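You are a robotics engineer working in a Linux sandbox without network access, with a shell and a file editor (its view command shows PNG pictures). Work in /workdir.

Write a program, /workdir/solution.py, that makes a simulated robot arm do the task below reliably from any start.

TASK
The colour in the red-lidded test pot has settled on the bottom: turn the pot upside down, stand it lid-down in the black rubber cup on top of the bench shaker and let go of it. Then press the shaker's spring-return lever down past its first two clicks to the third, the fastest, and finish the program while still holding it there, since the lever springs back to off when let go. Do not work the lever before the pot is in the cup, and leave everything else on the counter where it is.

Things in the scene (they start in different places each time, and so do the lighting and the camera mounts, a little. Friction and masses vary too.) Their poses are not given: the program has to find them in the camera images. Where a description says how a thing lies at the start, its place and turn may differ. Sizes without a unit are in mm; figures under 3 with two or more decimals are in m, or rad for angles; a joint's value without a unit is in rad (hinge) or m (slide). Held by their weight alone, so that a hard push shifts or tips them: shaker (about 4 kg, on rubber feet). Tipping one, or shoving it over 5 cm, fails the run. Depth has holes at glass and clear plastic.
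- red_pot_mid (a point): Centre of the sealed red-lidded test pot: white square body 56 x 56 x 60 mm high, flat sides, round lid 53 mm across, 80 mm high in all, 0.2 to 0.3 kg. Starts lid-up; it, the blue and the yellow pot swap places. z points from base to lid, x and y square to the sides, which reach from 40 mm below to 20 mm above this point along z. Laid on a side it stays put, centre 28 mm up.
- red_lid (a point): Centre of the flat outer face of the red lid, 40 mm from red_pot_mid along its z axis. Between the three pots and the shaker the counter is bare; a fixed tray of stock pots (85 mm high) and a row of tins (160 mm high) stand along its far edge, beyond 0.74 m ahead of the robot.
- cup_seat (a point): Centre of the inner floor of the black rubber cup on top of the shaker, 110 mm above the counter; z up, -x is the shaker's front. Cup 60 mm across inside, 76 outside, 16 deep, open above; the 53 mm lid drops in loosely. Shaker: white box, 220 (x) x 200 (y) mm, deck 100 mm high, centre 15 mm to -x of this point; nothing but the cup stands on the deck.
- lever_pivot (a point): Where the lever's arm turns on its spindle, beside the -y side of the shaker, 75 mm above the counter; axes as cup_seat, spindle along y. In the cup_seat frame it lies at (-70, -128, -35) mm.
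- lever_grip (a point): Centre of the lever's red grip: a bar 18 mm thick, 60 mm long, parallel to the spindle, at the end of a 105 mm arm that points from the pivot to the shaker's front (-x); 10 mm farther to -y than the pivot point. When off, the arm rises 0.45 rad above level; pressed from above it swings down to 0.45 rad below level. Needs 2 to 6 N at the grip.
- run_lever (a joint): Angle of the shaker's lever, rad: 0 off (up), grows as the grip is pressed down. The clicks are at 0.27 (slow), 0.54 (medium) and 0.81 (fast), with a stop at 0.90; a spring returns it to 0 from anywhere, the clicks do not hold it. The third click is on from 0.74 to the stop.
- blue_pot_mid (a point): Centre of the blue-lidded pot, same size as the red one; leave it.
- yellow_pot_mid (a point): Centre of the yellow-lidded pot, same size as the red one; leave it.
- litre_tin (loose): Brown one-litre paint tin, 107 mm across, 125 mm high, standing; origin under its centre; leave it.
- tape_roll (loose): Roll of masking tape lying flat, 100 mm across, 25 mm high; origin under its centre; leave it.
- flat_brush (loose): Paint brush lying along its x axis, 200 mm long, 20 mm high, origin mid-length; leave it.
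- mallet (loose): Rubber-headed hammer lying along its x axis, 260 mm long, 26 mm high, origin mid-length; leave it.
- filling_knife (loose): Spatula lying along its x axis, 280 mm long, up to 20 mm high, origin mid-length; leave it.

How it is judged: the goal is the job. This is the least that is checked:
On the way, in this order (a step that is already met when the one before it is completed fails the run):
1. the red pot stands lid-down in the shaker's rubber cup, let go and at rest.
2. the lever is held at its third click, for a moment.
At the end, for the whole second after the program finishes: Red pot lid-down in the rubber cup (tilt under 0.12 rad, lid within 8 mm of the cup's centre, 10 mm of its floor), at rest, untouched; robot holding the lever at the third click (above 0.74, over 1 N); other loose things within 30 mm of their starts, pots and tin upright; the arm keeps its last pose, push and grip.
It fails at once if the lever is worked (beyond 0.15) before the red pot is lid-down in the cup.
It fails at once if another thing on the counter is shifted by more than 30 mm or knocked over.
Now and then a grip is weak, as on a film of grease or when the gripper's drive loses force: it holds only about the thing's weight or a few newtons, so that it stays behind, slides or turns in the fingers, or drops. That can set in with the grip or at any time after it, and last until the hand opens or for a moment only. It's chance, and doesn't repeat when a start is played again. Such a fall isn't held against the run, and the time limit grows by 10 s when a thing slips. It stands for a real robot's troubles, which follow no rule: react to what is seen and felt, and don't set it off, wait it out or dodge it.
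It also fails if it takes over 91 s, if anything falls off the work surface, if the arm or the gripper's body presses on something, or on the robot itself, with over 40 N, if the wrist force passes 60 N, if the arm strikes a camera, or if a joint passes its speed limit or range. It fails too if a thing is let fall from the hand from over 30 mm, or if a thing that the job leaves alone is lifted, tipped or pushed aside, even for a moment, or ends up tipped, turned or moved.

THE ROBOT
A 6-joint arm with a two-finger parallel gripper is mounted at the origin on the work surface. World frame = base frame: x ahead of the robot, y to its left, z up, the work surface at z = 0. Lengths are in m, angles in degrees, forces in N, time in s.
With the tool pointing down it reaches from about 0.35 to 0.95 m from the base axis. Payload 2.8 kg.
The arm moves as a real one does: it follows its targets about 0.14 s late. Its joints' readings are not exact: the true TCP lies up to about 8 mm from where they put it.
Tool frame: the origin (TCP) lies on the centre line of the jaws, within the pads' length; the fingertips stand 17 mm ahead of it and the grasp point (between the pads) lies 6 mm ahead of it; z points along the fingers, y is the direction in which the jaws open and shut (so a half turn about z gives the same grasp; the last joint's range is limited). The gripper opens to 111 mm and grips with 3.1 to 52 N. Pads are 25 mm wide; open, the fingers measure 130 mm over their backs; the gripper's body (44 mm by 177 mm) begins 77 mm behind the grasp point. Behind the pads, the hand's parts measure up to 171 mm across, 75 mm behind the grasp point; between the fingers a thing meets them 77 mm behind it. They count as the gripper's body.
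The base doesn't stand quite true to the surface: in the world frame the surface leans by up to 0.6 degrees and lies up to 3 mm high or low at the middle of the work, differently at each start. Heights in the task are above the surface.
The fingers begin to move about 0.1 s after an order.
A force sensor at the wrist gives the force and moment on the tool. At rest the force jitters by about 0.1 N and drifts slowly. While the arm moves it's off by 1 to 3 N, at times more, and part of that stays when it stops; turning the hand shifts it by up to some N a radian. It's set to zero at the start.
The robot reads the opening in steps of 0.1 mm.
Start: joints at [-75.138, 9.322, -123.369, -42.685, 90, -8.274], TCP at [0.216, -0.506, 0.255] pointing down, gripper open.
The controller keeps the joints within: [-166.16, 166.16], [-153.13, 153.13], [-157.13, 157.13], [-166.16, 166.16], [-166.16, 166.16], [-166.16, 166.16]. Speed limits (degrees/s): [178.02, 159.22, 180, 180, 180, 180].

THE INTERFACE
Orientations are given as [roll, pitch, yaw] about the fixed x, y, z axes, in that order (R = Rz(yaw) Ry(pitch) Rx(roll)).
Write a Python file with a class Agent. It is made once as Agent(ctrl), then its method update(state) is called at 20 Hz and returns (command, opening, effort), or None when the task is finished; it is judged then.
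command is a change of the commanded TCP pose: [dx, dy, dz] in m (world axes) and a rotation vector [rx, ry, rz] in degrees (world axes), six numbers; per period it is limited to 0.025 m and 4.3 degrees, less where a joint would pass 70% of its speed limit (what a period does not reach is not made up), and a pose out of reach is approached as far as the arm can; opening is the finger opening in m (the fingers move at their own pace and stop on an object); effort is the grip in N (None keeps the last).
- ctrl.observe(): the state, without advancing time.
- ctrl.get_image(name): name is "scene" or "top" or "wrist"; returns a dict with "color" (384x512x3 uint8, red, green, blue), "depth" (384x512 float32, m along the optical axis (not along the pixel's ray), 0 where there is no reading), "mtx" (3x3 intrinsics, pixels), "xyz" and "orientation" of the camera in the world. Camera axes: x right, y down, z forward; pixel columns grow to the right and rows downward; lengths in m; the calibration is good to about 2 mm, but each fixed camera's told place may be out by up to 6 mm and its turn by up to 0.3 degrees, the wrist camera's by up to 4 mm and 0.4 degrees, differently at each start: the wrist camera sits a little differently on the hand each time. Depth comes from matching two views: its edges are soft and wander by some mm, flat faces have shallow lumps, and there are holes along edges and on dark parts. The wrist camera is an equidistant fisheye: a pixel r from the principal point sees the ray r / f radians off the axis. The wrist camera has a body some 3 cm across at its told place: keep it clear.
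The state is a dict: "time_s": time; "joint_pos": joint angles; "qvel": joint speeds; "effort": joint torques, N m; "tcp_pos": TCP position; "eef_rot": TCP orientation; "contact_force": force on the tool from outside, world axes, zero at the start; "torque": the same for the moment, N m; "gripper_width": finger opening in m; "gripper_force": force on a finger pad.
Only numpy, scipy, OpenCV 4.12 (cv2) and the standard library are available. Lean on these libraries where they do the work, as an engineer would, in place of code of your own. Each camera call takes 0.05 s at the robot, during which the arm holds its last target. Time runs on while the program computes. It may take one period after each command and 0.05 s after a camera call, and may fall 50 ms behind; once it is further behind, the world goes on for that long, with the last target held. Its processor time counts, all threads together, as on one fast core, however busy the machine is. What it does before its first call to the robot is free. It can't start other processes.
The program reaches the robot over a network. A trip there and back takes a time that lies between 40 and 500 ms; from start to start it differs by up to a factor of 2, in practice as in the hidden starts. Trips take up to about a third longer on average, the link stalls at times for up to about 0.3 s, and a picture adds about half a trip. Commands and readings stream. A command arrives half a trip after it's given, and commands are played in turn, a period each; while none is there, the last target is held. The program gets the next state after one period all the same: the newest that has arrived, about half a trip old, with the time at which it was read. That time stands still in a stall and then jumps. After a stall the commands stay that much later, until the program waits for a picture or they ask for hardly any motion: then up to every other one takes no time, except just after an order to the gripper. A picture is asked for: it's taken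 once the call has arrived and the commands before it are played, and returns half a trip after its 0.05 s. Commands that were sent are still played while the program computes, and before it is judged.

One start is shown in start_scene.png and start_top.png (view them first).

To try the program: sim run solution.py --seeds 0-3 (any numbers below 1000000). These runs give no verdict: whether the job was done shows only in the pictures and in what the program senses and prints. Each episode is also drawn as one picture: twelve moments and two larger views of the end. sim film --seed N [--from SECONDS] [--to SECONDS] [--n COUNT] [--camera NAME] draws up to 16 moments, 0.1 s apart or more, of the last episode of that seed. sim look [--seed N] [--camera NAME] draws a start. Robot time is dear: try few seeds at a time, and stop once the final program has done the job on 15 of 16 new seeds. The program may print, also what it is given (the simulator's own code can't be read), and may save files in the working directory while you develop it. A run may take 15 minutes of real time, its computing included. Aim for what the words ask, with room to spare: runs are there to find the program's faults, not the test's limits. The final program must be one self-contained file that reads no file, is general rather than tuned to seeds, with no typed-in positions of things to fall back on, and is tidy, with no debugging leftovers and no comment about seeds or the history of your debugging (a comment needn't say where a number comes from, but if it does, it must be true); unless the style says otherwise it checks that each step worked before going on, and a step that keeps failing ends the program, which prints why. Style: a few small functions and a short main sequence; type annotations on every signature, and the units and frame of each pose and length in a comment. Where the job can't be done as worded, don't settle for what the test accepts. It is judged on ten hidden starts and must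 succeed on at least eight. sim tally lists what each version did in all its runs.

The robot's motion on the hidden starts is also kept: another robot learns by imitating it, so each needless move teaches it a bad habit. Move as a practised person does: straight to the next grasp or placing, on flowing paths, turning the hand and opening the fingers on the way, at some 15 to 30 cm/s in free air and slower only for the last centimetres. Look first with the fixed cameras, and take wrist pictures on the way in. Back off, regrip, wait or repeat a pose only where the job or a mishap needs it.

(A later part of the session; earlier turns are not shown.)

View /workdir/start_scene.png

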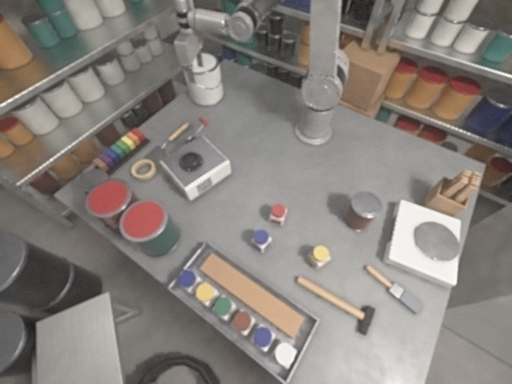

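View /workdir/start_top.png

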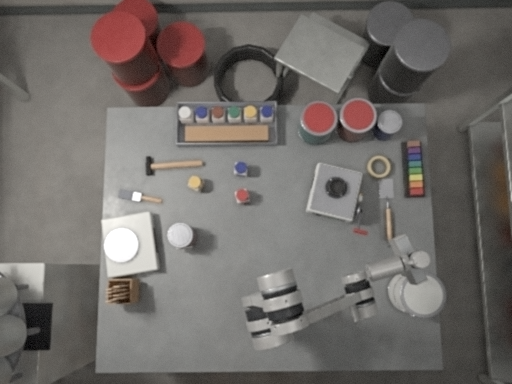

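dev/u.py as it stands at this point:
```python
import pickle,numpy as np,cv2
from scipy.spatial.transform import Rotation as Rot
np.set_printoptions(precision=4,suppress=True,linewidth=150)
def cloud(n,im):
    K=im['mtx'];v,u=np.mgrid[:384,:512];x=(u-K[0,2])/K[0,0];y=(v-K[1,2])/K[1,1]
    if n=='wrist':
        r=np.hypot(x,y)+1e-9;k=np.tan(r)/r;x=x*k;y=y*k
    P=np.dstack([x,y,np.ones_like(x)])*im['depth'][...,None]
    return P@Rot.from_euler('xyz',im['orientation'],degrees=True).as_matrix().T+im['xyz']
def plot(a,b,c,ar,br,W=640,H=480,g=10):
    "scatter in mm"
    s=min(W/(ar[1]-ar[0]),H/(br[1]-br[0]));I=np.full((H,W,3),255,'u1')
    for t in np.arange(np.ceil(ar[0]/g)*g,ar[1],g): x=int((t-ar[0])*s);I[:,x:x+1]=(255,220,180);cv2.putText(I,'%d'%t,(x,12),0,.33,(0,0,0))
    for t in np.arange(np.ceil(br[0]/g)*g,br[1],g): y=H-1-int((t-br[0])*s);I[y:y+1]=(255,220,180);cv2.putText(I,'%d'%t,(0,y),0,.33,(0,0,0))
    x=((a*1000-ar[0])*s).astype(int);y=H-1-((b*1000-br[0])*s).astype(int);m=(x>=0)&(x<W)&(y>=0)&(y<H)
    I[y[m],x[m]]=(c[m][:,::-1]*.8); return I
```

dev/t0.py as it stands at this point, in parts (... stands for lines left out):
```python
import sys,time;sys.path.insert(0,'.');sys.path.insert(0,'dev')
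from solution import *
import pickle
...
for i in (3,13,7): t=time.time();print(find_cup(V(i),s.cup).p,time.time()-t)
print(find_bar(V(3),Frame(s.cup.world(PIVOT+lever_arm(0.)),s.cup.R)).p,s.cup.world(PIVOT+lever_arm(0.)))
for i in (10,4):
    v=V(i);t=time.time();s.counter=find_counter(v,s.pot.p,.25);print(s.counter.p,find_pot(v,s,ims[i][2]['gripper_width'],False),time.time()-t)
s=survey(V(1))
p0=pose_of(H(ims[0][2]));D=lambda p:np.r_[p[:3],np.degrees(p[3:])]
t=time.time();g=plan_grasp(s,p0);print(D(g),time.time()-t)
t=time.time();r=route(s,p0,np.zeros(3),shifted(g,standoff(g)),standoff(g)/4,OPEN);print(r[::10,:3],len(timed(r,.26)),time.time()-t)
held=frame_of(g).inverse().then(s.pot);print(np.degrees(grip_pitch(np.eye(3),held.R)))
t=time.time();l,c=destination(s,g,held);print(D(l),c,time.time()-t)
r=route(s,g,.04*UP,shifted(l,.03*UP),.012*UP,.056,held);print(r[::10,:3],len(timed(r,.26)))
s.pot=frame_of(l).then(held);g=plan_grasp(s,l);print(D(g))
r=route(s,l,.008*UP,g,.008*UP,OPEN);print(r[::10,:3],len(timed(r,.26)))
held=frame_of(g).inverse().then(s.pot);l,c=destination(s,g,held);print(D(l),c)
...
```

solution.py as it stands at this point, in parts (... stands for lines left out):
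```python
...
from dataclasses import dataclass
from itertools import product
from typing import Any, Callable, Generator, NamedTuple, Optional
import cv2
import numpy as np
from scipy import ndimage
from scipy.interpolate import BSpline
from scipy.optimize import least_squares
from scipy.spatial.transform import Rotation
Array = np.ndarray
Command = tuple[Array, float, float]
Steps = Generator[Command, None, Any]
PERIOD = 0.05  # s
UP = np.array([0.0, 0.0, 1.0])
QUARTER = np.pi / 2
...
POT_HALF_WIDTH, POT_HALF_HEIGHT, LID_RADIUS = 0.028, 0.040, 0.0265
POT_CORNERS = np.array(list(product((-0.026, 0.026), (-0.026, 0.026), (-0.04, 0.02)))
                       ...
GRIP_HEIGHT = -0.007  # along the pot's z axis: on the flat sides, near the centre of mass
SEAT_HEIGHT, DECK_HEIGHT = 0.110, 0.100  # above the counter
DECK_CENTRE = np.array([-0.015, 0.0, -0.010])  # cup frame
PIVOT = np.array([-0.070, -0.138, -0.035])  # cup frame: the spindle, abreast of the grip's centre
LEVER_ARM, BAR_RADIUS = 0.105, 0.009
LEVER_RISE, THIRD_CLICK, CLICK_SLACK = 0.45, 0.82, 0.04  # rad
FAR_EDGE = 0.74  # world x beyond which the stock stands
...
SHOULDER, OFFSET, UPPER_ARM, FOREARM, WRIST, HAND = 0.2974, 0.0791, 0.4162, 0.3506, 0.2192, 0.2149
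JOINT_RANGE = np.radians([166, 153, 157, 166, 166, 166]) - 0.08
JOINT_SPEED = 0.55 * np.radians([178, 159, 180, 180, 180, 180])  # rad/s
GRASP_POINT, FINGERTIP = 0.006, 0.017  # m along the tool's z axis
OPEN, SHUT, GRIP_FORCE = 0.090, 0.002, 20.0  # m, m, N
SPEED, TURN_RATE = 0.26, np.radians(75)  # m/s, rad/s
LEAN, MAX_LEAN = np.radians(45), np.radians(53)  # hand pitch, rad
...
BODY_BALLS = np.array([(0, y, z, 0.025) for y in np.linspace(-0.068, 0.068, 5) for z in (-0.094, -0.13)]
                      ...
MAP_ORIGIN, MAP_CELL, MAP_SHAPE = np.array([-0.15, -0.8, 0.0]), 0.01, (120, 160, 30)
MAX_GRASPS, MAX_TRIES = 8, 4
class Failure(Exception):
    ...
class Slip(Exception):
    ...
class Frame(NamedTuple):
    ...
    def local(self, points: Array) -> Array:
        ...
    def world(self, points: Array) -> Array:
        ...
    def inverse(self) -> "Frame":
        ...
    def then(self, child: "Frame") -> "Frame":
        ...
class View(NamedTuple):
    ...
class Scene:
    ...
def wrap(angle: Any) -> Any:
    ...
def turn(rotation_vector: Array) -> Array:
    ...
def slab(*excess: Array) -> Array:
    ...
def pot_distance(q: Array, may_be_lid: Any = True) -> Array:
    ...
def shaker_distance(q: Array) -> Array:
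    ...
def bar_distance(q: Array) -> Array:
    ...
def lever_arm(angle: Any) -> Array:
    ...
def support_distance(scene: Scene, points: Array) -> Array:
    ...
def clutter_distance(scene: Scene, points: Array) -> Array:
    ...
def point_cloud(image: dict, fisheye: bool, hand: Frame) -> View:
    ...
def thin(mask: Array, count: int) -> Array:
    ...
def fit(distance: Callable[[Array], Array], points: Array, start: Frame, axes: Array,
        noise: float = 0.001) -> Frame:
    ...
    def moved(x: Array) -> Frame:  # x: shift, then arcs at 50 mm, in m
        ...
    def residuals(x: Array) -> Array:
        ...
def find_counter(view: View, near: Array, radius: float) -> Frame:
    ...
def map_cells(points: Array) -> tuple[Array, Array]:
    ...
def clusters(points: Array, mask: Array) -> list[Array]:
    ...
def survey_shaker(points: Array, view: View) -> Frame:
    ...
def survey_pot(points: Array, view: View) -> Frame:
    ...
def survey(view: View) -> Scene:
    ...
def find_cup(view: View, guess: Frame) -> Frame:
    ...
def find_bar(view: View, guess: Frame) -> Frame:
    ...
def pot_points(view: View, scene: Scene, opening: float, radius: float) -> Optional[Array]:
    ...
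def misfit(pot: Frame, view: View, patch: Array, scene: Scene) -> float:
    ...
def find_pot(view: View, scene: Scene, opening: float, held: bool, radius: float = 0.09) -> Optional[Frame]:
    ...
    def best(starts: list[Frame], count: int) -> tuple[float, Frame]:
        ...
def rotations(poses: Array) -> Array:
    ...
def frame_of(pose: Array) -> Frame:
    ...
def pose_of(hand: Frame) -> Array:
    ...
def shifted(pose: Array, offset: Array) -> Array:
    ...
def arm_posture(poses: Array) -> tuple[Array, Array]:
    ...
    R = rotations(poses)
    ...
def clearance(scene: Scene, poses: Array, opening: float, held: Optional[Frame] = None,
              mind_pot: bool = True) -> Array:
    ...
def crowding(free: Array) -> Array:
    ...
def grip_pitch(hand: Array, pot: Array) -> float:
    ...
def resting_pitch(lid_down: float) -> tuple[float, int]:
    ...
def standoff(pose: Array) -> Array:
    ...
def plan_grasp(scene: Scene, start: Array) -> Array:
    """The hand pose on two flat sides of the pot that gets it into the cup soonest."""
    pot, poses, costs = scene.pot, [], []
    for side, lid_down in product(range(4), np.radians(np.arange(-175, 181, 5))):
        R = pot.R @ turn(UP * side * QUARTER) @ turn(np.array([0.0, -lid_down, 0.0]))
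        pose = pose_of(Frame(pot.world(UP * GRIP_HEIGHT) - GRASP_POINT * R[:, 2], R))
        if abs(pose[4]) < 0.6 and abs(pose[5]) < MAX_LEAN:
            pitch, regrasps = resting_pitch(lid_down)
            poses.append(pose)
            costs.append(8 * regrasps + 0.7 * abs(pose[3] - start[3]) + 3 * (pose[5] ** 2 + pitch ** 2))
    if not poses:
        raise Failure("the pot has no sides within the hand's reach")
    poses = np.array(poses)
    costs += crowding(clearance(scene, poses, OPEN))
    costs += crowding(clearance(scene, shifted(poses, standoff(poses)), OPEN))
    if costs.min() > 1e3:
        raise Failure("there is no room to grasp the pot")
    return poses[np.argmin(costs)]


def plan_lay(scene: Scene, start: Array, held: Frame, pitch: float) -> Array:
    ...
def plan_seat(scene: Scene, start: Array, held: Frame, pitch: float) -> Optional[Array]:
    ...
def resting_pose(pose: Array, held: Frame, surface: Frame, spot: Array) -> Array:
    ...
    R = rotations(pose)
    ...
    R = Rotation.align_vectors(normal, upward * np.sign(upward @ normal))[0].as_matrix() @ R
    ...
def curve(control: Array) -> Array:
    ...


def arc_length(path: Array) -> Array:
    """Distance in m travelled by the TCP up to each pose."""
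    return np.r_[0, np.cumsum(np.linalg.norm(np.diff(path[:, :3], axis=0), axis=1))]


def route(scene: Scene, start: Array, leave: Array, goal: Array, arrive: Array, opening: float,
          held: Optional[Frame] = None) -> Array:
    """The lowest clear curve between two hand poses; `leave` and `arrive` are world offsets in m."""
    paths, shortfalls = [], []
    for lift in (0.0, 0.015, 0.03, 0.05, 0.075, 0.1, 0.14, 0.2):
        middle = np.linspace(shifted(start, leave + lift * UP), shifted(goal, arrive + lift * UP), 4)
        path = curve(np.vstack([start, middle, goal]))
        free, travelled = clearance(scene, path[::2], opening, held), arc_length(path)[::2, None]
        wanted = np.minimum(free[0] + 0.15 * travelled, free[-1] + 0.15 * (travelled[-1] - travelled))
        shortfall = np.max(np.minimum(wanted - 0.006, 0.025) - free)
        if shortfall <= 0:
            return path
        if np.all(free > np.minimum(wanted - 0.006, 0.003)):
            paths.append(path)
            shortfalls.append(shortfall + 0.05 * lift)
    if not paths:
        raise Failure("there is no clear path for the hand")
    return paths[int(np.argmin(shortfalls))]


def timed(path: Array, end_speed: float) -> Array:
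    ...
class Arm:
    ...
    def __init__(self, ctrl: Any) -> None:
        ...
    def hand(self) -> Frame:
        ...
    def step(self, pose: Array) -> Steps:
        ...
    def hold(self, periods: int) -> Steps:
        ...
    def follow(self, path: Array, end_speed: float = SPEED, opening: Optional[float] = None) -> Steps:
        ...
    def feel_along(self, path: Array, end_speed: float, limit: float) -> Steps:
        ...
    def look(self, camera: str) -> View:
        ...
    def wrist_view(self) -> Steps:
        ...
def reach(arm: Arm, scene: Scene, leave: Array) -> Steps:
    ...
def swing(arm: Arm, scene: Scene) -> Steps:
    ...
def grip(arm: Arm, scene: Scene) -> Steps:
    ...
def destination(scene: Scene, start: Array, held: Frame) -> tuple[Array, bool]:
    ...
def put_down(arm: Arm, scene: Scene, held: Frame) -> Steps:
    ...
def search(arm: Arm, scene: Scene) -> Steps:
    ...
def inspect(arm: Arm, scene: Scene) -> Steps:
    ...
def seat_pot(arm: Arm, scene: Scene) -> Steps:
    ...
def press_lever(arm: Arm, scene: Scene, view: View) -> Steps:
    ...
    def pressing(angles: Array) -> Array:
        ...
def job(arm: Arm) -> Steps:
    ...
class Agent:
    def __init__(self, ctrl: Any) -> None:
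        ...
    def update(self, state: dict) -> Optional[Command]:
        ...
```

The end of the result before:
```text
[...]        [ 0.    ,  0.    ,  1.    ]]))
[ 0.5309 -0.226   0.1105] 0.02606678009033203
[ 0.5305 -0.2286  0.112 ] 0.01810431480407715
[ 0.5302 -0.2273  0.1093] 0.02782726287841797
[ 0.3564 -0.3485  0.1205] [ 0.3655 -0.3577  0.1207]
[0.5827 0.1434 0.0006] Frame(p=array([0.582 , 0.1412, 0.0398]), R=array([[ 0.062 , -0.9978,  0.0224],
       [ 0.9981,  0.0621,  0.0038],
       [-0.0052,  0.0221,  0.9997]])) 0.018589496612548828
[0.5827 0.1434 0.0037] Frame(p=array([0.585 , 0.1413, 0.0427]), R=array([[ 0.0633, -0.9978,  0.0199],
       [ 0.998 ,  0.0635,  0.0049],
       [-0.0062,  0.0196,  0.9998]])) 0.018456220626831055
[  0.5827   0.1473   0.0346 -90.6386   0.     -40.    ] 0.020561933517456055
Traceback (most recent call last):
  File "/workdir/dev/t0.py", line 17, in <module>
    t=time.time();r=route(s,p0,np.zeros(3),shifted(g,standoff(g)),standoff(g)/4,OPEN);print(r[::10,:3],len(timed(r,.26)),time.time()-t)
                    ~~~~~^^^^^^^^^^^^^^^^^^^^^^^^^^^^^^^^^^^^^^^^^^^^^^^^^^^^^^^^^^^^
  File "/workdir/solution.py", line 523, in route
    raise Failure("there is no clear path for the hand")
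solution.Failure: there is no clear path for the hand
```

```bash
cd /workdir && wc -l solution.py && sed -i 's/^t=time.time();r=route(s,p0/st=shifted(g,standoff(g));path=curve(np.vstack([p0,np.linspace(p0,st,4),st]));f=clearance(s,path[::5],OPEN);print(f.min(1),f.argmin(1),f.shape);print(np.degrees(arm_posture(path[::10])[0]))\n&/' dev/t0.py && python3 dev/t0.py 2>&1 | tail -22
```

```text
786 solution.py
       [-0.0052,  0.0221,  0.9997]])) 0.016905784606933594
[0.5827 0.1434 0.0037] Frame(p=array([0.585 , 0.1413, 0.0427]), R=array([[ 0.0633, -0.9978,  0.0199],
       [ 0.998 ,  0.0635,  0.0049],
       [-0.0062,  0.0196,  0.9998]])) 0.016268253326416016
[  0.5827   0.1473   0.0346 -90.6386   0.     -40.    ] 0.01946401596069336
[ 0.049   0.0546  0.0775  0.0725  0.0365  0.0081 -1.     -1.     -1.      0.0101  0.0367  0.0746  0.0811  0.0466  0.0416  0.0494  0.0562] [12 12 12 32 32 32  0  0  0 32 32 32  8  8  8  8  8] (17, 34)
[[ -75.1335    9.3404 -123.4105  -42.6575   90.0001   -8.2693]
 [ -71.6216    6.7491 -130.3574  -49.4174   90.1471   -3.3263]
 [ -60.8771    4.0914 -143.8696  -65.7215   88.5461   10.6255]
 [ -43.5622    8.3594 -153.3233  -83.8256   82.5859   30.9876]
 [ -24.3922   15.1745 -154.3526  -91.4774   73.9024   52.6645]
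 [  -6.1999   19.0358 -147.7622  -83.4627   65.1127   74.4932]
 [   9.2382   23.2049 -133.534   -63.5354   58.1309   96.0561]
 [  18.9274   29.8819 -115.7622  -42.1668   54.5687  112.4615]
 [  22.1938   33.8295 -106.5458  -32.34     53.671   118.7937]]
Traceback (most recent call last):
  File "/workdir/dev/t0.py", line 18, in <module>
    t=time.time();r=route(s,p0,np.zeros(3),shifted(g,standoff(g)),standoff(g)/4,OPEN);print(r[::10,:3],len(timed(r,.26)),time.time()-t)
                    ~~~~~^^^^^^^^^^^^^^^^^^^^^^^^^^^^^^^^^^^^^^^^^^^^^^^^^^^^^^^^^^^^
  File "/workdir/solution.py", line 523, in route
    raise Failure("there is no clear path for the hand")
solution.Failure: there is no clear path for the hand
```

```bash
cd /workdir && python3 - <<'E'
s=open('solution.py').read()
s=s.replace('''        middle = np.linspace(shifted(start, leave + lift * UP), shifted(goal, arrive + lift * UP), 4)
''','''        middle = round_base(shifted(start, leave + lift * UP), shifted(goal, arrive + lift * UP))
''')
s=s.replace('''def route(scene''','''def round_base(first: Array, last: Array) -> Array:
    """Four evenly spaced hand poses that swing round the robot's base instead of cutting past it."""
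    poses = np.linspace(first, last, 4)
    radius = np.linspace(np.hypot(*first[:2]), np.hypot(*last[:2]), 4)
    poses[:, :2] *= (radius / np.hypot(*poses[:, :2].T))[:, None]
    return poses


def route(scene''')
open('solution.py','w').write(s)
E
sed -i '/^st=shifted/d' dev/t0.py; python3 dev/t0.py 2>&1 | tail -44
```

```text
[0.5827 0.1434 0.0037] Frame(p=array([0.585 , 0.1413, 0.0427]), R=array([[ 0.0633, -0.9978,  0.0199],
       [ 0.998 ,  0.0635,  0.0049],
       [-0.0062,  0.0196,  0.9998]])) 0.016239643096923828
[  0.5827   0.1473   0.0346 -90.6386   0.     -40.    ] 0.019746065139770508
[[ 0.216  -0.5053  0.2548]
 [ 0.2566 -0.4773  0.2496]
 [ 0.3473 -0.4058  0.2374]
 [ 0.4415 -0.3094  0.2236]
 [ 0.511  -0.2003  0.211 ]
 [ 0.5554 -0.0811  0.1984]
 [ 0.5772  0.0447  0.1842]
 [ 0.5833  0.1485  0.1659]
 [ 0.5831  0.1858  0.1406]] 72 0.0015339851379394531
140.0
[   0.6011    0.081     0.0319 -106.1309    0.       50.    ] False 0.005259513854980469
[[0.5827 0.1473 0.0346]
 [0.584  0.1433 0.0648]
 [0.5868 0.1342 0.0739]
 [0.59   0.1238 0.0744]
 [0.5927 0.1143 0.0742]
 [0.5952 0.1047 0.0741]
 [0.5979 0.0943 0.0738]
 [0.6001 0.085  0.071 ]
 [0.6011 0.081  0.0619]] 33
[   0.6034    0.0891    0.0326 -106.1309   -0.      -40.    ]
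[[0.6011 0.081  0.0319]
 [0.6012 0.0815 0.0379]
 [0.6015 0.0826 0.0399]
 [0.6019 0.0839 0.0401]
 [0.6023 0.085  0.0402]
 [0.6026 0.0862 0.0403]
 [0.603  0.0875 0.0403]
 [0.6033 0.0886 0.0386]
 [0.6034 0.0891 0.0326]] 32
[  0.5394  -0.2344   0.1609 -73.4736   0.      50.    ] True
[[ 0.6034  0.0891  0.0326]
 [ 0.603   0.0695  0.0833]
 [ 0.6013  0.024   0.1171]
 [ 0.5974 -0.0277  0.1419]
 [ 0.5903 -0.0751  0.1637]
 [ 0.579  -0.1219  0.1856]
 [ 0.5627 -0.172   0.2091]
 [ 0.5467 -0.2157  0.2241]
 [ 0.5394 -0.2344  0.2129]] 41
```

```bash
cd /workdir && python3 - <<'E'
s=open('solution.py').read()
s=s.replace('''            costs.append(8 * regrasps + 0.7 * abs(pose[3] - start[3]) + 3 * (pose[5] ** 2 + pitch ** 2))''','''            costs.append(8 * regrasps + 0.7 * abs(pose[3] - start[3]) + 3 * (pose[5] ** 2 + pitch ** 2)
                         + 8 * max(abs(pitch) - LEAN, 0))''')
open('solution.py','w').write(s)
E
cat > dev/run.sh <<'E'
cd /workdir; cat solution.py dev/tail.py $2 > dev/logged.py; sim run dev/logged.py --seeds $1
E
bash dev/run.sh 0
```

```text
seed 0: ran (23.57 s, 0.15 s of it while the program computed)
  peaks (forces smoothed over 0.04 s; joint_speed as a share of its limit): {'wrist_N': 9.74, 'joint_speed': 0.55}
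  printed:
     0.00 find_counter (8 ms) p=[ 5.0e+02 -1.0e-01  9.7e+00] z=[ 0.004 -0.01   1.   ] yaw=0.0
     0.00 survey (83 ms) pot p=[583.3 143.9  37.1] z=[0. 0. 1.] yaw=87.3 cup p=[ 536.1 -233.7  110. ] z=[0. 0. 1.] yaw=-5.5
     0.00 plan_grasp (19 ms) [583.5 148.1  34.3] [-92.7   0.  -45. ]
     0.00 route (4 ms) len 0.849 zmax 0.255
     4.65 find_counter (3 ms) p=[583.3 143.9   2.4] z=[-0.001  0.002  1.   ] yaw=0.0
     4.65 misfit (0 ms) 0.0037174721189591076
     4.65 find_pot (15 ms) p=[584.8 143.2  41.6] z=[-0.  0.  1.] yaw=85.8
     4.65 plan_grasp (20 ms) [585.1 147.4  38.9] [-94.2   0.  -45. ]
     4.65 route (0 ms) len 0.107 zmax 0.137
     6.61 destination (3 ms) [601.4  79.5  34.8] [-1.063e+02  1.000e-01  4.490e+01] False
     6.61 route (0 ms) len 0.107 zmax 0.078
     8.84 find_counter (5 ms) p=[599.7  76.6   2.6] z=[ 0.01  -0.006  1.   ] yaw=0.0
     8.84 misfit (0 ms) 0.0035149384885764497
     8.84 find_pot (15 ms) p=[599.8  77.3  59.1] z=[-0.28  -0.96   0.016] yaw=71.4
    10.12 plan_grasp (20 ms) [602.7  88.2  34.9] [-106.3   -0.6  -44.8]
    10.12 route (0 ms) len 0.023 zmax 0.044
    12.42 destination (4 ms) [ 537.1 -237.8  161.2] [-75.5  -0.   45. ] True
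    12.42 route (0 ms) len 0.411 zmax 0.225
    15.08 find_cup (14 ms) p=[ 531.6 -226.7  110.9] z=[ 0.011 -0.009  1.   ] yaw=-5.5
    15.08 misfit (0 ms) 0.0
    15.08 find_pot (15 ms) p=[ 537.3 -227.3  204.5] z=[-0.    -0.006 -1.   ] yaw=-75.3
    16.63 route (4 ms) len 0.348 zmax 0.336
    19.33 find_cup (11 ms) p=[ 530.1 -228.1  109.9] z=[ 0.01  -0.017  1.   ] yaw=-5.5
    19.33 misfit (0 ms) 0.004761904761904762
    19.33 find_pot (11 ms) p=[ 531.7 -229.4  148.9] z=[-0.011  0.016 -1.   ] yaw=-75.7
    19.33 find_bar (4 ms) p=[ 355.8 -347.9  120.3] z=[ 0.01  -0.017  1.   ] yaw=-5.5
    22.07 find_bar (3 ms) p=[ 352.8 -346.7   40. ] z=[ 0.01  -0.017  1.   ] yaw=-5.5
    22.07 find_counter (7 ms) p=[ 352.8 -346.7    1. ] z=[ 0.01  -0.017  1.   ] yaw=0.0
    done: the pot is in the cup and the lever is held at 0.80 rad
    log 15955
seed 0 drawn, picture: /workdir/pics/film_2_0.png
1 run
```

View /workdir/pics/film_2_0.png

```bash
cd /workdir && cat > dev/show.py <<'E'
import sys;from u import *
L=pickle.load(open('dev/log_%s.pkl'%sys.argv[1],'rb'))
W=[im['color'][...,::-1] for n,im,st in L['images']]
while len(W)%3: W.append(W[0]*0)
cv2.imwrite('dev/w.png',np.vstack([np.hstack(W[i:i+3]) for i in range(0,len(W),3)]))
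for n,im,st in L['images']:
    R=Rot.from_euler('xyz',st['eef_rot'],degrees=True)
    if n=='wrist':print(st['time_s'],R.inv().apply(im['xyz']-st['tcp_pos']))
if len(sys.argv)>2:
  for st,p,o in L['states'][::int(sys.argv[4]) if len(sys.argv)>4 else 1]:
    if float(sys.argv[2])<=st['time_s']<=float(sys.argv[3]): print('%.2f'%st['time_s'],(st['tcp_pos']*1000).round(1),(p[:3]*1000).round(1),st['contact_force'].round(1),st['torque'].round(2),'%.0f %.1f %.1f'%(o*1000,st['gripper_width']*1000,st['gripper_force']))
E
python3 dev/show.py 15955 5 24 2
```

View /workdir/dev/w.png

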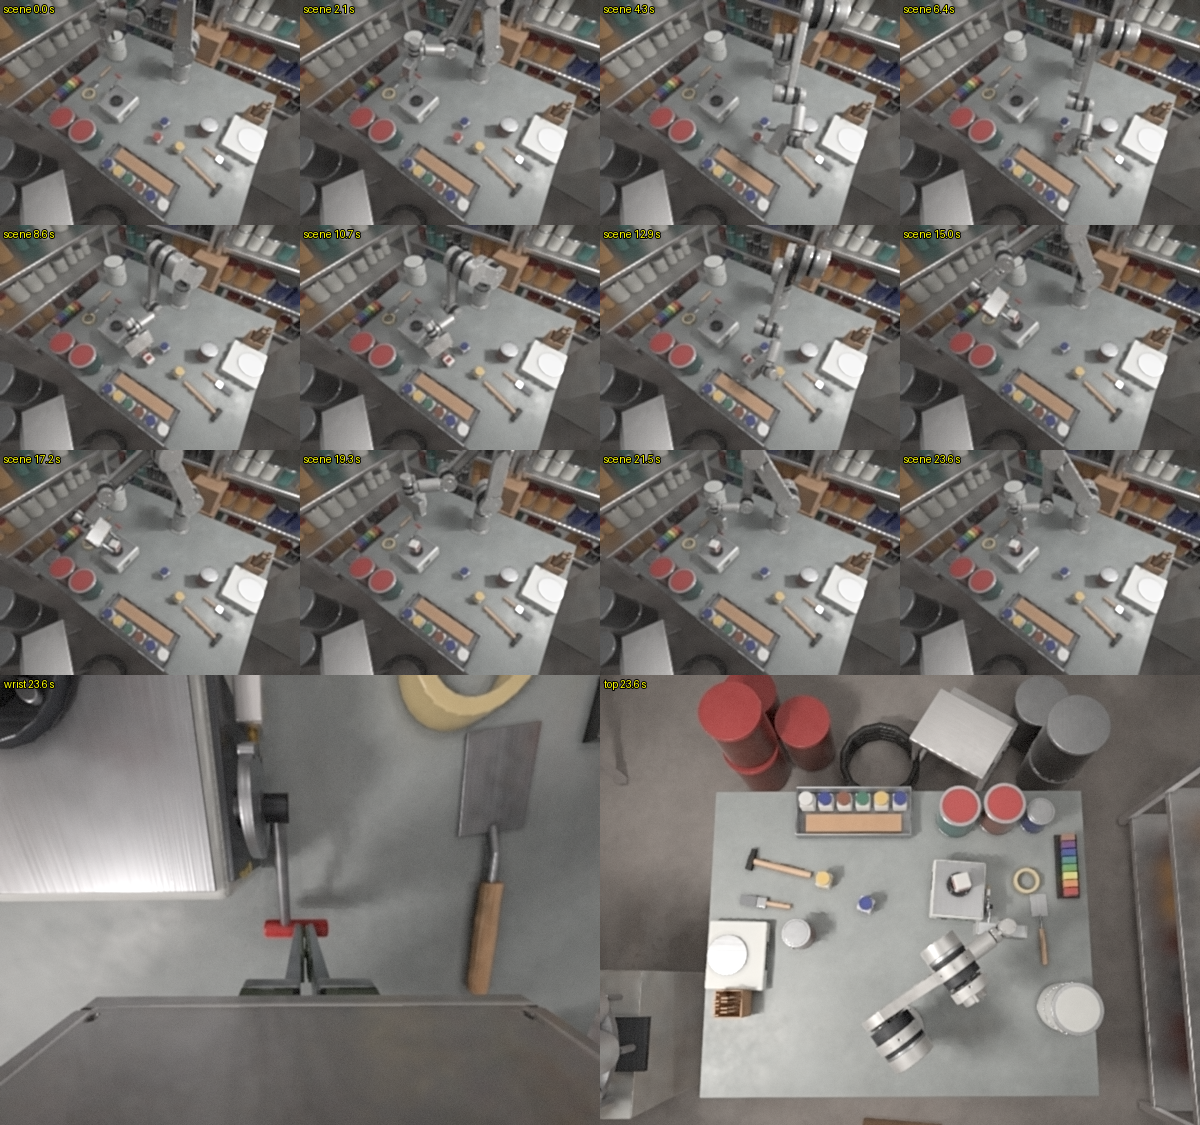

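```text
4.6 [ 0.0797 -0.0018 -0.145 ]
8.8 [ 0.0809 -0.0021 -0.1458]
15.0333 [ 0.0793 -0.0037 -0.1441]
19.2833 [ 0.0802 -0.0021 -0.1456]
22.0083 [ 0.08   -0.0026 -0.1459]
5.00 [585.5 190.2 137.2] [586.5 168.7  90. ] [ 1.6 -1.9 -2.1] [ 0.49 -0.04  0.02] 90 90.0 0.0
5.08 [585.2 190.1 136.2] [586.2 162.8  75.9] [ 1.7 -2.  -2.1] [ 0.46 -0.05  0.03] 90 90.0 0.0
5.19 [587.5 190.5 131.9] [585.9 158.2  65. ] [ 1.6 -1.9 -1. ] [ 0.45 -0.06  0.03] 90 90.0 0.0
5.30 [588.6 184.6 116.7] [585.7 154.7  56.6] [ 2.3 -2.1 -2.3] [ 0.48 -0.05  0.04] 90 90.0 0.0
5.41 [587.8 175.7  96.2] [585.5 152.1  50.1] [ 1.2 -1.4 -3.3] [ 0.48 -0.05  0.03] 90 90.0 0.0
5.49 [587.  170.   82.4] [585.3 149.9  45. ] [ 1.6 -2.6 -2.1] [ 0.51 -0.05  0.03] 90 90.0 0.0
5.60 [586.6 164.4  69. ] [585.2 148.6  41.7] [ 1.4 -2.1 -2.3] [ 0.5  -0.06  0.02] 90 90.0 0.0
5.70 [586.4 160.5  59.9] [585.2 147.7  39.6] [ 1.6 -2.  -2.2] [ 0.51 -0.06  0.04] 90 90.0 0.0
5.80 [586.  156.2  52.8] [585.1 147.4  38.9] [ 1.9 -2.  -2.4] [ 0.5  -0.04  0.03] 90 90.0 0.0
5.90 [585.8 152.4  47.5] [585.1 147.4  38.9] [ 1.7 -2.6 -2. ] [ 0.49 -0.06  0.03] 0 90.0 0.0
6.00 [585.6 149.8  43.6] [585.1 147.4  38.9] [ 2.2 -1.7 -2. ] [ 0.49 -0.06  0.03] 0 90.0 0.0
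6.07 [585.5 148.6  41.8] [585.1 147.4  38.9] [ 1.7 -1.7 -2.1] [ 0.49 -0.07  0.03] 0 90.0 0.0
6.17 [585.4 147.5  40.1] [585.1 147.4  38.9] [ 1.6 -2.  -2.2] [ 0.5  -0.05  0.03] 0 90.0 0.0
6.30 [585.5 147.2  39.9] [585.1 147.4  38.9] [ 1.6 -2.  -2.3] [ 0.49 -0.05  0.03] 0 86.6 0.0
6.39 [585.5 147.2  39.9] [585.1 147.4  38.9] [ 1.7 -2.1 -2.2] [ 0.49 -0.07  0.03] 0 76.6 0.0
6.51 [585.4 147.2  39.9] [585.1 147.4  38.9] [ 1.6 -2.  -2.3] [ 0.49 -0.06  0.04] 0 62.5 0.0
6.61 [585.5 147.1  39.9] [585.1 147.4  39.2] [ 1.9 -1.5 -1.9] [ 0.45 -0.    0.02] 0 55.9 20.0
6.71 [585.5 147.1  39.9] [585.2 147.3  44.4] [ 1.5 -1.6 -2. ] [0.47 0.   0.01] 0 55.9 20.0
6.80 [585.5 147.1  39.9] [585.6 145.9  60.2] [ 1.7 -1.6 -1.6] [0.48 0.02 0.01] 0 55.9 20.0
6.90 [585.5 147.1  39.9] [587.  140.7  73.5] [ 1.6 -1.8 -1.7] [0.48 0.01 0.03] 0 55.9 20.0
6.99 [585.5 147.1  39.9] [588.5 135.2  77.5] [ 2.  -1.5 -1.8] [0.47 0.01 0.02] 0 55.9 20.0
7.10 [584.6 146.5  40.6] [590.  129.6  78.3] [ 2.2 -1.5 -5.4] [ 0.89 -0.14  0.06] 0 55.9 20.0
7.18 [581.5 145.2  45.8] [591.5 124.   78.2] [ 0.5 -0.9 -6.4] [ 0.96 -0.03 -0.03] 0 55.9 20.0
7.30 [583.3 141.9  62.8] [592.9 118.4  78. ] [ 1.7 -1.1 -4.2] [ 0.71 -0.12  0.03] 0 55.9 20.0
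7.40 [586.5 136.6  72.9] [594.3 112.8  77.8] [ 1.8 -1.  -2.4] [ 0.55 -0.12  0.04] 0 55.9 20.0
7.51 [587.8 130.2  75. ] [595.6 107.1  77.6] [ 1.6 -0.8 -3.8] [ 0.44 -0.11  0.03] 0 55.9 20.0
7.61 [588.7 124.4  74.1] [596.8 101.5  77.5] [ 1.8 -1.  -3.9] [ 0.3  -0.1   0.01] 0 55.9 20.0
7.68 [589.6 120.3  73.6] [598.   95.9  77.3] [ 1.  -1.1 -3.3] [ 0.17 -0.09  0.01] 0 55.9 20.0
7.80 [592.3 114.   76.2] [599.2  90.2  76.6] [ 2.3 -0.4 -2.5] [-0.01 -0.06 -0.  ] 0 55.9 20.0
7.89 [594.9 109.   79.1] [600.3  84.8  74.8] [ 2.7 -0.4 -1.3] [-0.14 -0.07 -0.01] 0 55.9 20.0
8.00 [596.6 102.9  79.5] [601.1  80.9  71. ] [ 1.6 -1.2 -1.5] [-0.3  -0.02 -0.02] 0 55.9 20.0
8.10 [597.8  97.3  79. ] [601.4  79.5  65.8] [ 2.3 -1.  -0.8] [-0.44  0.02 -0.02] 0 55.9 20.0
8.18 [598.9  92.6  78.5] [601.4  79.5  64.8] [ 2.  -1.  -0.7] [-0.55  0.05 -0.04] 0 55.9 20.0
8.31 [600.3  85.3  76.2] [601.4  79.5  64.8] [ 2.  -2.3 -0.3] [-0.69  0.09 -0.07] 0 55.9 20.0
8.39 [600.7  80.9  72.4] [601.4  79.5  64.8] [ 2.1 -2.7  0.4] [-0.77  0.12 -0.08] 0 55.9 20.0
8.88 [600.5  79.4  65.7] [601.2  79.5  64.1] [ 2.1 -2.  -0.2] [-0.81  0.14 -0.06] 0 55.9 20.0
8.96 [600.6  79.4  65.8] [600.6  79.4  60.8] [ 2.3 -2.1 -0. ] [-0.81  0.14 -0.07] 0 55.9 20.0
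9.08 [600.6  79.5  65.9] [600.2  79.3  54.7] [ 1.9 -2.1 -0.1] [-0.81  0.14 -0.07] 0 55.9 20.0
9.19 [600.5  79.5  65.7] [600.2  79.3  48.7] [ 2.1 -2.4  0.1] [-0.81  0.14 -0.07] 0 55.9 20.0
9.30 [600.4  80.   64.8] [600.2  79.3  43.9] [ 2.1 -1.8  0.1] [-0.77  0.14 -0.05] 0 55.9 20.0
9.38 [600.9  79.7  63.4] [600.2  79.3  40.3] [ 2.4 -1.9  0.6] [-0.78  0.12 -0.07] 0 55.9 20.0
9.45 [600.7  79.2  59.8] [600.2  79.3  38.1] [ 2.4 -2.1  0.8] [-0.79  0.11 -0.08] 0 55.9 20.0
9.57 [600.   78.9  51.4] [600.2  79.3  37.2] [ 2.4 -2.2 -0.1] [-0.83  0.13 -0.07] 0 55.9 20.0
9.69 [599.5  79.   44.4] [600.2  79.3  37. ] [ 2.4 -2.1 -0.3] [-0.85  0.14 -0.07] 0 55.9 20.0
9.78 [599.6  79.   41. ] [600.2  79.3  37. ] [ 2.1 -2.1 -0.3] [-0.84  0.14 -0.07] 0 55.9 20.0
9.88 [599.9  79.   38.9] [600.2  79.3  37. ] [ 2.1 -2.3 -0.2] [-0.83  0.14 -0.07] 90 55.9 20.0
10.00 [600.1  78.9  37.9] [600.2  79.3  37. ] [ 2.2 -2.2 -0. ] [-0.83  0.14 -0.08] 90 55.9 20.0
10.07 [600.3  78.9  37.9] [600.2  79.3  37. ] [ 1.9 -2.1  0.2] [-0.83  0.14 -0.07] 90 55.9 20.0
10.18 [600.4  78.8  38. ] [600.2  79.3  38.8] [ 2.3 -2.1  0.2] [-0.82  0.14 -0.07] 90 55.9 20.0
10.30 [600.7  79.   38.4] [600.3  79.6  42. ] [ 2.3 -2.3  3. ] [-0.46  0.02 -0.08] 90 60.1 0.0
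10.39 [600.7  79.   38.5] [600.4  80.2  43.8] [ 2.2 -2.1  2.4] [-0.47  0.04 -0.07] 90 70.2 0.0
10.49 [600.8  79.   38.5] [600.6  80.9  44.4] [ 2.1 -2.3  2.6] [-0.48  0.03 -0.08] 90 82.3 0.0
10.59 [600.6  77.7  37.5] [600.8  81.7  44.5] [ 2.2 -1.6  2.4] [-0.47  0.05 -0.05] 90 89.0 0.0
10.69 [601.1  73.8  37.2] [601.1  82.4  44.3] [ 2.6 -2.8  2.7] [-0.51  0.04 -0.07] 90 89.8 0.0
10.80 [601.1  73.2  38.8] [601.3  83.2  44.1] [ 1.7 -3.   2.2] [-0.44 -0.   -0.07] 90 90.0 0.0
10.90 [600.3  74.5  40.3] [601.5  83.9  43.9] [ 2.7 -2.1  1.7] [-0.37  0.01 -0.04] 90 90.0 0.0
10.98 [601.   75.4  41.4] [601.7  84.6  43.8] [ 2.6 -1.9  1.6] [-0.31 -0.02 -0.04] 90 90.0 0.0
11.07 [601.4  76.2  41.7] [601.9  85.4  43.6] [ 2.8 -1.4  0.9] [-0.25 -0.03 -0.03] 90 90.0 0.0
11.20 [601.8  77.2  41.4] [602.1  86.1  43.4] [ 1.8 -0.8  0.2] [-0.14 -0.07 -0.01] 90 90.0 0.0
11.29 [602.   77.9  41.2] [602.3  86.8  42.9] [ 1.9 -1.7  0.2] [-0.07 -0.08  0.  ] 90 90.0 0.0
11.38 [602.2  78.5  40.9] [602.5  87.5  41.6] [ 2.4 -2.  -0.2] [-0.01 -0.1  -0.  ] 90 90.0 0.0
11.49 [602.4  79.3  40.6] [602.6  88.   39.1] [ 2.2 -1.2 -1.6] [ 0.1  -0.12  0.02] 90 90.0 0.0
11.59 [602.9  80.1  41.3] [602.7  88.2  35.7] [ 1.8 -1.4 -1.1] [ 0.19 -0.13  0.02] 90 90.0 0.0
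11.69 [604.8  81.2  44.6] [602.7  88.2  34.9] [ 2.  -2.6 -0.4] [ 0.26 -0.16  0.04] 90 90.0 0.0
11.78 [605.7  82.4  45.2] [602.7  88.2  34.9] [ 2.3 -2.3 -1.2] [ 0.34 -0.17  0.05] 0 90.0 0.0
11.89 [605.9  84.   42.2] [602.7  88.2  34.9] [ 2.6 -2.7 -2.7] [ 0.43 -0.19  0.05] 0 90.0 0.0
12.00 [605.4  84.7  38.1] [602.7  88.2  34.9] [ 2.3 -2.5 -2.8] [ 0.47 -0.19  0.05] 0 90.0 0.0
12.09 [604.3  84.5  36.1] [602.7  88.2  34.9] [ 2.4 -2.4 -2.5] [ 0.46 -0.19  0.05] 0 89.8 0.0
12.19 [603.8  85.1  36.1] [602.7  88.2  34.9] [ 2.1 -2.7 -2.4] [ 0.46 -0.19  0.06] 0 81.5 0.0
12.28 [603.6  86.1  36.2] [602.7  88.2  34.9] [ 2.  -2.4 -2.4] [ 0.45 -0.18  0.04] 0 70.7 0.0
12.38 [603.5  86.8  36.3] [602.7  88.2  34.9] [ 3.2 -3.1 -2.8] [ 0.42 -0.33  0.21] 0 59.5 0.4
12.49 [603.3  87.3  36.3] [602.7  88.1  36.8] [ 2.2 -2.9 -2. ] [ 0.3  -0.26  0.08] 0 57.1 19.3
12.58 [603.3  87.6  36.3] [602.7  87.3  46.9] [ 2.3 -3.1 -2.1] [ 0.27 -0.26  0.09] 0 57.1 19.3
12.68 [603.2  87.7  36.3] [602.6  81.1  66.7] [ 2.3 -3.1 -2. ] [ 0.24 -0.26  0.1 ] 0 57.1 19.3
12.79 [603.3  87.7  36.3] [602.2  66.5  87.6] [ 0.4 -2.7  3.3] [-0.35  0.19 -0.17] 0 57.1 19.3
12.89 [603.   87.5  36.3] [601.6  46.7 104.4] [ 4.4 -1.   7.3] [-0.62 -0.23  0.29] 0 57.1 19.3
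13.00 [602.2  87.9  41.1] [600.6  24.5 117.9] [ 3.3 -2.7 -6.2] [ 0.9  -0.4   0.13] 0 57.1 19.3
13.09 [600.1  86.1  54.8] [599.2   1.3 129.5] [ 1.8 -0.7 -6.6] [ 0.98 -0.24 -0.03] 0 57.1 19.3
13.20 [601.8  74.7  78.5] [597.2 -22.3 140.2] [ 1.9 -1.  -3.9] [ 0.78 -0.24  0.04] 0 57.1 19.3
13.30 [602.4  56.7  97.9] [594.4 -45.9 150.8] [ 3.1 -1.3 -4.7] [ 0.65 -0.21  0.04] 0 57.1 19.3
13.37 [602.   42.5 108. ] [590.7 -69.3 161.4] [ 2.3 -0.8 -4.5] [ 0.57 -0.19  0.03] 0 57.1 19.3
13.47 [600.3  17.7 120.7] [585.9 -92.6 172. ] [ 1.1 -0.6 -3.2] [ 0.46 -0.14  0.02] 0 57.1 19.3
13.58 [598.1  -7.8 131.8] [ 580.1 -115.6  182.5] [ 1.7 -0.9 -3.7] [ 0.32 -0.12  0.01] 0 57.1 19.3
13.68 [595.7 -31.6 142.1] [ 573.4 -138.4  193.1] [ 2.  -0.5 -4.1] [ 0.22 -0.03 -0.  ] 0 57.1 19.3
13.78 [594.9 -55.7 155.2] [ 566.3 -159.8  203. ] [ 2.9 -1.2 -0.6] [ 0.03 -0.24  0.02] 0 57.1 19.3
13.88 [586.7 -78.4 162.8] [ 559.5 -179.1  211.6] [-0.1 -1.3 -3.5] [-0.05 -0.   -0.01] 0 57.1 19.3
13.98 [ 580.8 -101.3  172.7] [ 552.8 -197.4  218.8] [ 0.6 -0.5 -0.5] [-0.19 -0.08 -0.01] 0 57.1 19.3
14.10 [ 574.3 -128.4  186. ] [ 546.1 -215.2  224. ] [ 0.8  0.1 -0.3] [-0.34 -0.1  -0.01] 0 57.1 19.3
14.20 [ 568.1 -150.5  196.8] [ 539.9 -230.9  224.1] [ 1.  -0.3 -1.1] [-0.45 -0.1  -0.01] 0 57.1 19.3
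14.28 [ 563.2 -165.8  205. ] [ 537.2 -237.6  216. ] [ 1.  -1.2 -1.4] [-0.54 -0.11 -0.01] 0 57.1 19.3
14.36 [ 558.4 -182.   215.3] [ 537.1 -237.8  213.3] [ 0.8 -0.9 -0.4] [-0.56 -0.15 -0.02] 0 57.1 19.3
14.49 [ 550.1 -206.4  225.1] [ 537.1 -237.8  213.2] [ 0.7 -0.3  0.4] [-0.64 -0.18 -0.01] 0 57.1 19.3
14.59 [ 544.4 -222.6  225.3] [ 537.1 -237.8  213.2] [ 0.9 -1.4  0.6] [-0.74 -0.18  0.01] 0 57.1 19.3
15.08 [ 537.5 -236.8  213.9] [ 537.1 -237.8  213.1] [ 0.4 -0.5  0. ] [-0.77 -0.23 -0.02] 0 57.1 19.3
15.20 [ 537.3 -237.6  214.1] [ 535.9 -237.4  210.2] [ 0.5 -1.  -0. ] [-0.78 -0.24 -0.02] 0 57.1 19.3
15.30 [ 537.3 -237.9  214.2] [ 533.3 -236.5  202.2] [ 0.8 -0.8 -0.1] [-0.78 -0.24 -0.02] 0 57.1 19.3
15.39 [ 537.3 -238.1  214.2] [ 532.5 -236.2  191.5] [ 0.7 -0.9 -0. ] [-0.79 -0.23 -0.02] 0 57.1 19.3
15.47 [ 537.2 -238.2  214.2] [ 532.5 -236.2  182.4] [ 0.7 -0.8 -0.3] [-0.79 -0.23 -0.02] 0 57.1 19.3
15.57 [ 537.  -238.5  213.9] [ 532.5 -236.2  175.3] [ 0.9 -0.8  0.3] [-0.75 -0.22 -0.03] 0 57.1 19.3
15.70 [ 535.1 -238.1  205.7] [ 532.5 -236.2  169.8] [ 0.7 -0.8  0.7] [-0.74 -0.23 -0.02] 0 57.1 19.3
15.80 [ 533.4 -237.2  193.4] [ 532.5 -236.2  165.6] [ 0.8 -0.4 -0.2] [-0.81 -0.24 -0.02] 0 57.1 19.3
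15.88 [ 532.7 -236.6  184.2] [ 532.5 -236.2  162.5] [ 1.2 -0.7 -0.6] [-0.82 -0.25 -0.02] 0 57.1 19.3
15.98 [ 532.5 -236.4  176.4] [ 532.5 -236.2  160.7] [ 0.9 -0.7 -0.3] [-0.82 -0.24 -0.01] 0 57.1 19.3
16.07 [ 532.6 -236.5  171.4] [ 532.5 -236.2  160.2] [ 0.9 -0.9  0.1] [-0.81 -0.25 -0.03] 0 57.1 19.3
16.19 [ 532.7 -236.6  166.7] [ 532.5 -236.2  160.1] [ 1.2 -0.9 -0.3] [-0.8  -0.26 -0.03] 0 57.1 19.3
16.28 [ 532.7 -236.6  163.9] [ 532.5 -236.2  160.1] [ 0.6 -0.9 -0.3] [-0.8  -0.24 -0.03] 0 57.1 19.3
16.39 [ 532.6 -236.6  161.8] [ 532.5 -236.2  160.1] [ 0.5 -1.  -0. ] [-0.8  -0.25 -0.03] 90 57.1 19.3
16.48 [ 532.7 -236.6  161.2] [ 532.5 -236.2  160.1] [ 0.7 -0.6 -0.2] [-0.79 -0.25 -0.02] 90 57.1 19.3
16.57 [ 532.7 -236.6  161. ] [ 532.5 -236.2  160.1] [ 0.8 -0.7 -0.1] [-0.79 -0.25 -0.03] 90 57.1 19.3
16.68 [ 532.7 -236.6  161. ] [ 532.5 -236.6  161.9] [ 0.7 -0.7 -0.2] [-0.79 -0.25 -0.02] 90 57.1 19.3
16.79 [ 532.7 -236.6  161. ] [ 533.1 -238.7  171.9] [ 0.7 -0.9  2.2] [-0.45 -0.15 -0.01] 90 60.5 0.0
16.88 [ 532.8 -236.7  161. ] [ 533.9 -243.1  192.2] [ 0.9 -0.7  2.6] [-0.42 -0.17 -0.02] 90 69.5 0.0
16.97 [ 532.7 -236.6  161. ] [ 534.4 -248.6  217.2] [ 0.7 -0.9  2.4] [-0.44 -0.15 -0.02] 90 80.4 0.0
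17.09 [ 532.8 -236.6  161. ] [ 534.1 -254.4  242.6] [ 1.  -1.1  2.8] [-0.45 -0.17 -0.03] 90 89.3 0.0
17.19 [ 530.6 -236.2  164.3] [ 532.5 -260.4  267.8] [ 0.5 -0.6  1.1] [-0.48 -0.16 -0.01] 90 89.8 0.0
17.28 [ 531.4 -239.9  178.4] [ 528.5 -266.8  292.7] [ 0.5 -0.4  1.7] [-0.48 -0.17 -0.02] 90 90.0 0.0
17.39 [ 532.9 -246.4  203.9] [ 519.1 -273.5  314.3] [ 0.9 -0.8  2.1] [-0.44 -0.16 -0.02] 90 90.0 0.0
17.49 [ 533.4 -252.6  229.6] [ 507.1 -277.8  322.5] [ 1.2 -0.4  1.7] [-0.43 -0.17 -0.02] 90 90.0 0.0
17.57 [ 532.7 -257.4  248.5] [ 494.7 -280.9  325.1] [0.5 1.2 1.1] [-0.42 -0.18 -0.03] 90 90.0 0.0
17.68 [ 528.8 -265.7  276.6] [ 482.2 -283.8  327.4] [-0.2  0.3  2.5] [-0.37 -0.2  -0.03] 2 90.0 0.0
17.80 [ 518.3 -276.4  300. ] [ 469.6 -286.6  329.7] [ 0.9 -1.3  1.9] [-0.44 -0.23 -0.02] 2 90.0 0.0
17.89 [ 508.2 -282.4  313.6] [ 456.8 -289.3  331.9] [0.5 0.7 2.9] [-0.31 -0.19  0.  ] 2 90.0 0.0
18.00 [ 495.2 -285.8  320.1] [ 443.9 -292.   334.2] [-1.3  0.6  1.6] [-0.25 -0.19  0.01] 2 90.0 0.0
18.10 [ 482.8 -288.4  323.3] [ 430.9 -294.6  335.5] [-1.8 -0.3  1.6] [-0.21 -0.17  0.01] 2 85.8 0.0
18.19 [ 471.5 -290.8  325.7] [ 417.9 -297.1  330.9] [-2.6 -1.6  1. ] [-0.2  -0.14  0.03] 2 75.7 0.0
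18.28 [ 461.  -291.6  328.2] [ 406.3 -299.4  311.4] [-1.6 -0.5  1.1] [-0.14 -0.1   0.02] 2 64.6 0.0
18.38 [ 450.7 -291.8  330.6] [ 401.8 -300.2  286.6] [-1.7  0.6  2.1] [-0.09 -0.09  0.02] 2 53.3 0.0
18.50 [ 435.1 -294.6  332.7] [ 400.7 -300.4  267.1] [-3.4 -0.7  0.8] [-0.05 -0.02  0.03] 2 38.0 0.0
18.60 [ 421.7 -298.   329.5] [ 400.6 -300.4  258.2] [-5.2 -0.2  0.7] [-0.07  0.08  0.05] 2 25.7 0.0
18.69 [ 413.1 -299.6  323. ] [ 400.6 -300.4  256.7] [-4.1 -0.8  1.2] [-0.04  0.09  0.04] 2 14.4 0.0
18.80 [ 406.2 -301.5  305.6] [ 400.6 -300.4  256.7] [-4.4 -0.2  0.8] [-0.05  0.15  0.03] 2 3.8 0.0
18.87 [ 403.2 -301.9  292.2] [ 400.6 -300.4  256.7] [-4.8 -0.2 -0.3] [-0.05  0.15  0.03] 2 2.5 0.0
19.39 [ 400.8 -301.2  258.2] [ 399.6 -301.5  255.5] [-4.1 -1.2  0. ] [-0.05  0.14  0.04] 2 2.0 0.0
19.48 [ 400.8 -301.1  258.1] [ 394.6 -307.5  248.9] [-4.1 -1.4 -0.2] [-0.05  0.13  0.04] 2 2.0 0.0
19.59 [ 400.7 -301.   258. ] [ 384.4 -319.4  235.3] [-4.  -1.2 -0. ] [-0.05  0.12  0.04] 2 2.0 0.0
19.69 [ 400.6 -301.1  258. ] [ 372.3 -333.7  217.8] [-3.7 -1.2  0.1] [-0.03  0.12  0.03] 2 2.0 0.0
19.77 [ 399.4 -303.1  256.8] [ 361.  -347.   198.6] [-3.8 -1.   0.5] [-0.03  0.11  0.04] 2 2.0 0.0
19.88 [ 394.  -309.8  249.8] [ 353.5 -355.9  175.6] [-4.2 -1.2  0.2] [-0.01  0.1   0.04] 2 2.0 0.0
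19.96 [ 387.5 -317.8  240.8] [ 352.7 -356.   150. ] [-3.7 -1.4  1.1] [-0.02  0.12  0.03] 2 2.0 0.0
20.07 [ 375.5 -332.   223.1] [ 347.2 -355.2  129.4] [-3.5 -1.5 -0.8] [-0.04  0.13  0.03] 2 2.0 0.0
20.19 [ 362.2 -348.1  198.9] [ 343.8 -354.6  113.1] [-4.4 -1.9  1. ] [-0.08  0.17  0.03] 2 2.0 0.0
20.27 [ 356.5 -354.5  180.2] [ 343.  -354.4  100.2] [-4.  -2.8 -0.1] [-0.11  0.17  0.03] 2 2.0 0.0
20.39 [ 352.7 -356.7  154.9] [ 343.5 -354.2   90.2] [-3.7 -1.2  0.5] [-0.06  0.1   0.03] 2 2.0 0.0
20.46 [ 349.8 -356.6  140.9] [ 344.5 -354.2   82.5] [-14.1   0.7  10.3] [0.29 2.16 0.05] 2 2.0 5.2
20.55 [ 345.6 -356.   123.7] [ 345.6 -354.2   76.6] [-8.8 -1.8  3.9] [-0.08  1.02  0.04] 2 2.0 2.2
20.68 [ 342.9 -355.3  105.2] [ 346.7 -354.3   72.1] [-8.5 -1.7  4.1] [-0.12  1.11  0.03] 2 2.0 2.4
20.78 [ 342.7 -355.    93.1] [ 347.5 -354.3   68.7] [-7.8 -1.8  3. ] [-0.04  0.75  0.04] 2 2.0 1.5
20.89 [ 342.8 -355.1   83.9] [ 348.3 -354.3   66. ] [-6.5  0.1  4.9] [0.37 0.64 0.04] 2 2.0 2.6
20.98 [ 343.  -355.1   78.6] [ 348.8 -354.3   64.2] [-1.4  0.   4.6] [ 0.31 -0.35  0.05] 2 2.0 2.5
21.07 [ 343.2 -354.9   74.2] [ 349.1 -354.4   63. ] [ 1.1 -2.3  5.1] [-0.18 -0.95  0.03] 2 2.0 2.5
21.17 [ 344.  -354.6   70.3] [ 349.2 -354.4   62.6] [-5.4 -4.7  3.9] [-0.73  0.45  0.01] 2 2.0 1.8
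21.28 [ 345.6 -354.2   66.6] [ 349.2 -354.4   62.6] [-6.7 -2.   3.1] [-0.29  0.65  0.03] 2 2.0 1.5
21.35 [ 346.7 -354.    65.2] [ 349.2 -354.4   62.6] [-6.8 -2.   3.1] [-0.16  0.69  0.02] 2 2.0 1.5
21.46 [ 348.  -354.    63.7] [ 349.2 -354.4   62.6] [-7.3 -0.9  3.1] [-0.03  0.76  0.04] 2 2.0 1.6
21.58 [ 348.8 -354.1   63.1] [ 349.2 -354.4   62.6] [-7.5 -0.5  3.1] [0.09 0.8  0.03] 2 2.0 1.7
22.07 [ 349.4 -354.6   63.4] [ 349.2 -354.4   62.6] [-6.3  1.1  3.6] [0.45 0.64 0.04] 2 2.0 1.7
```

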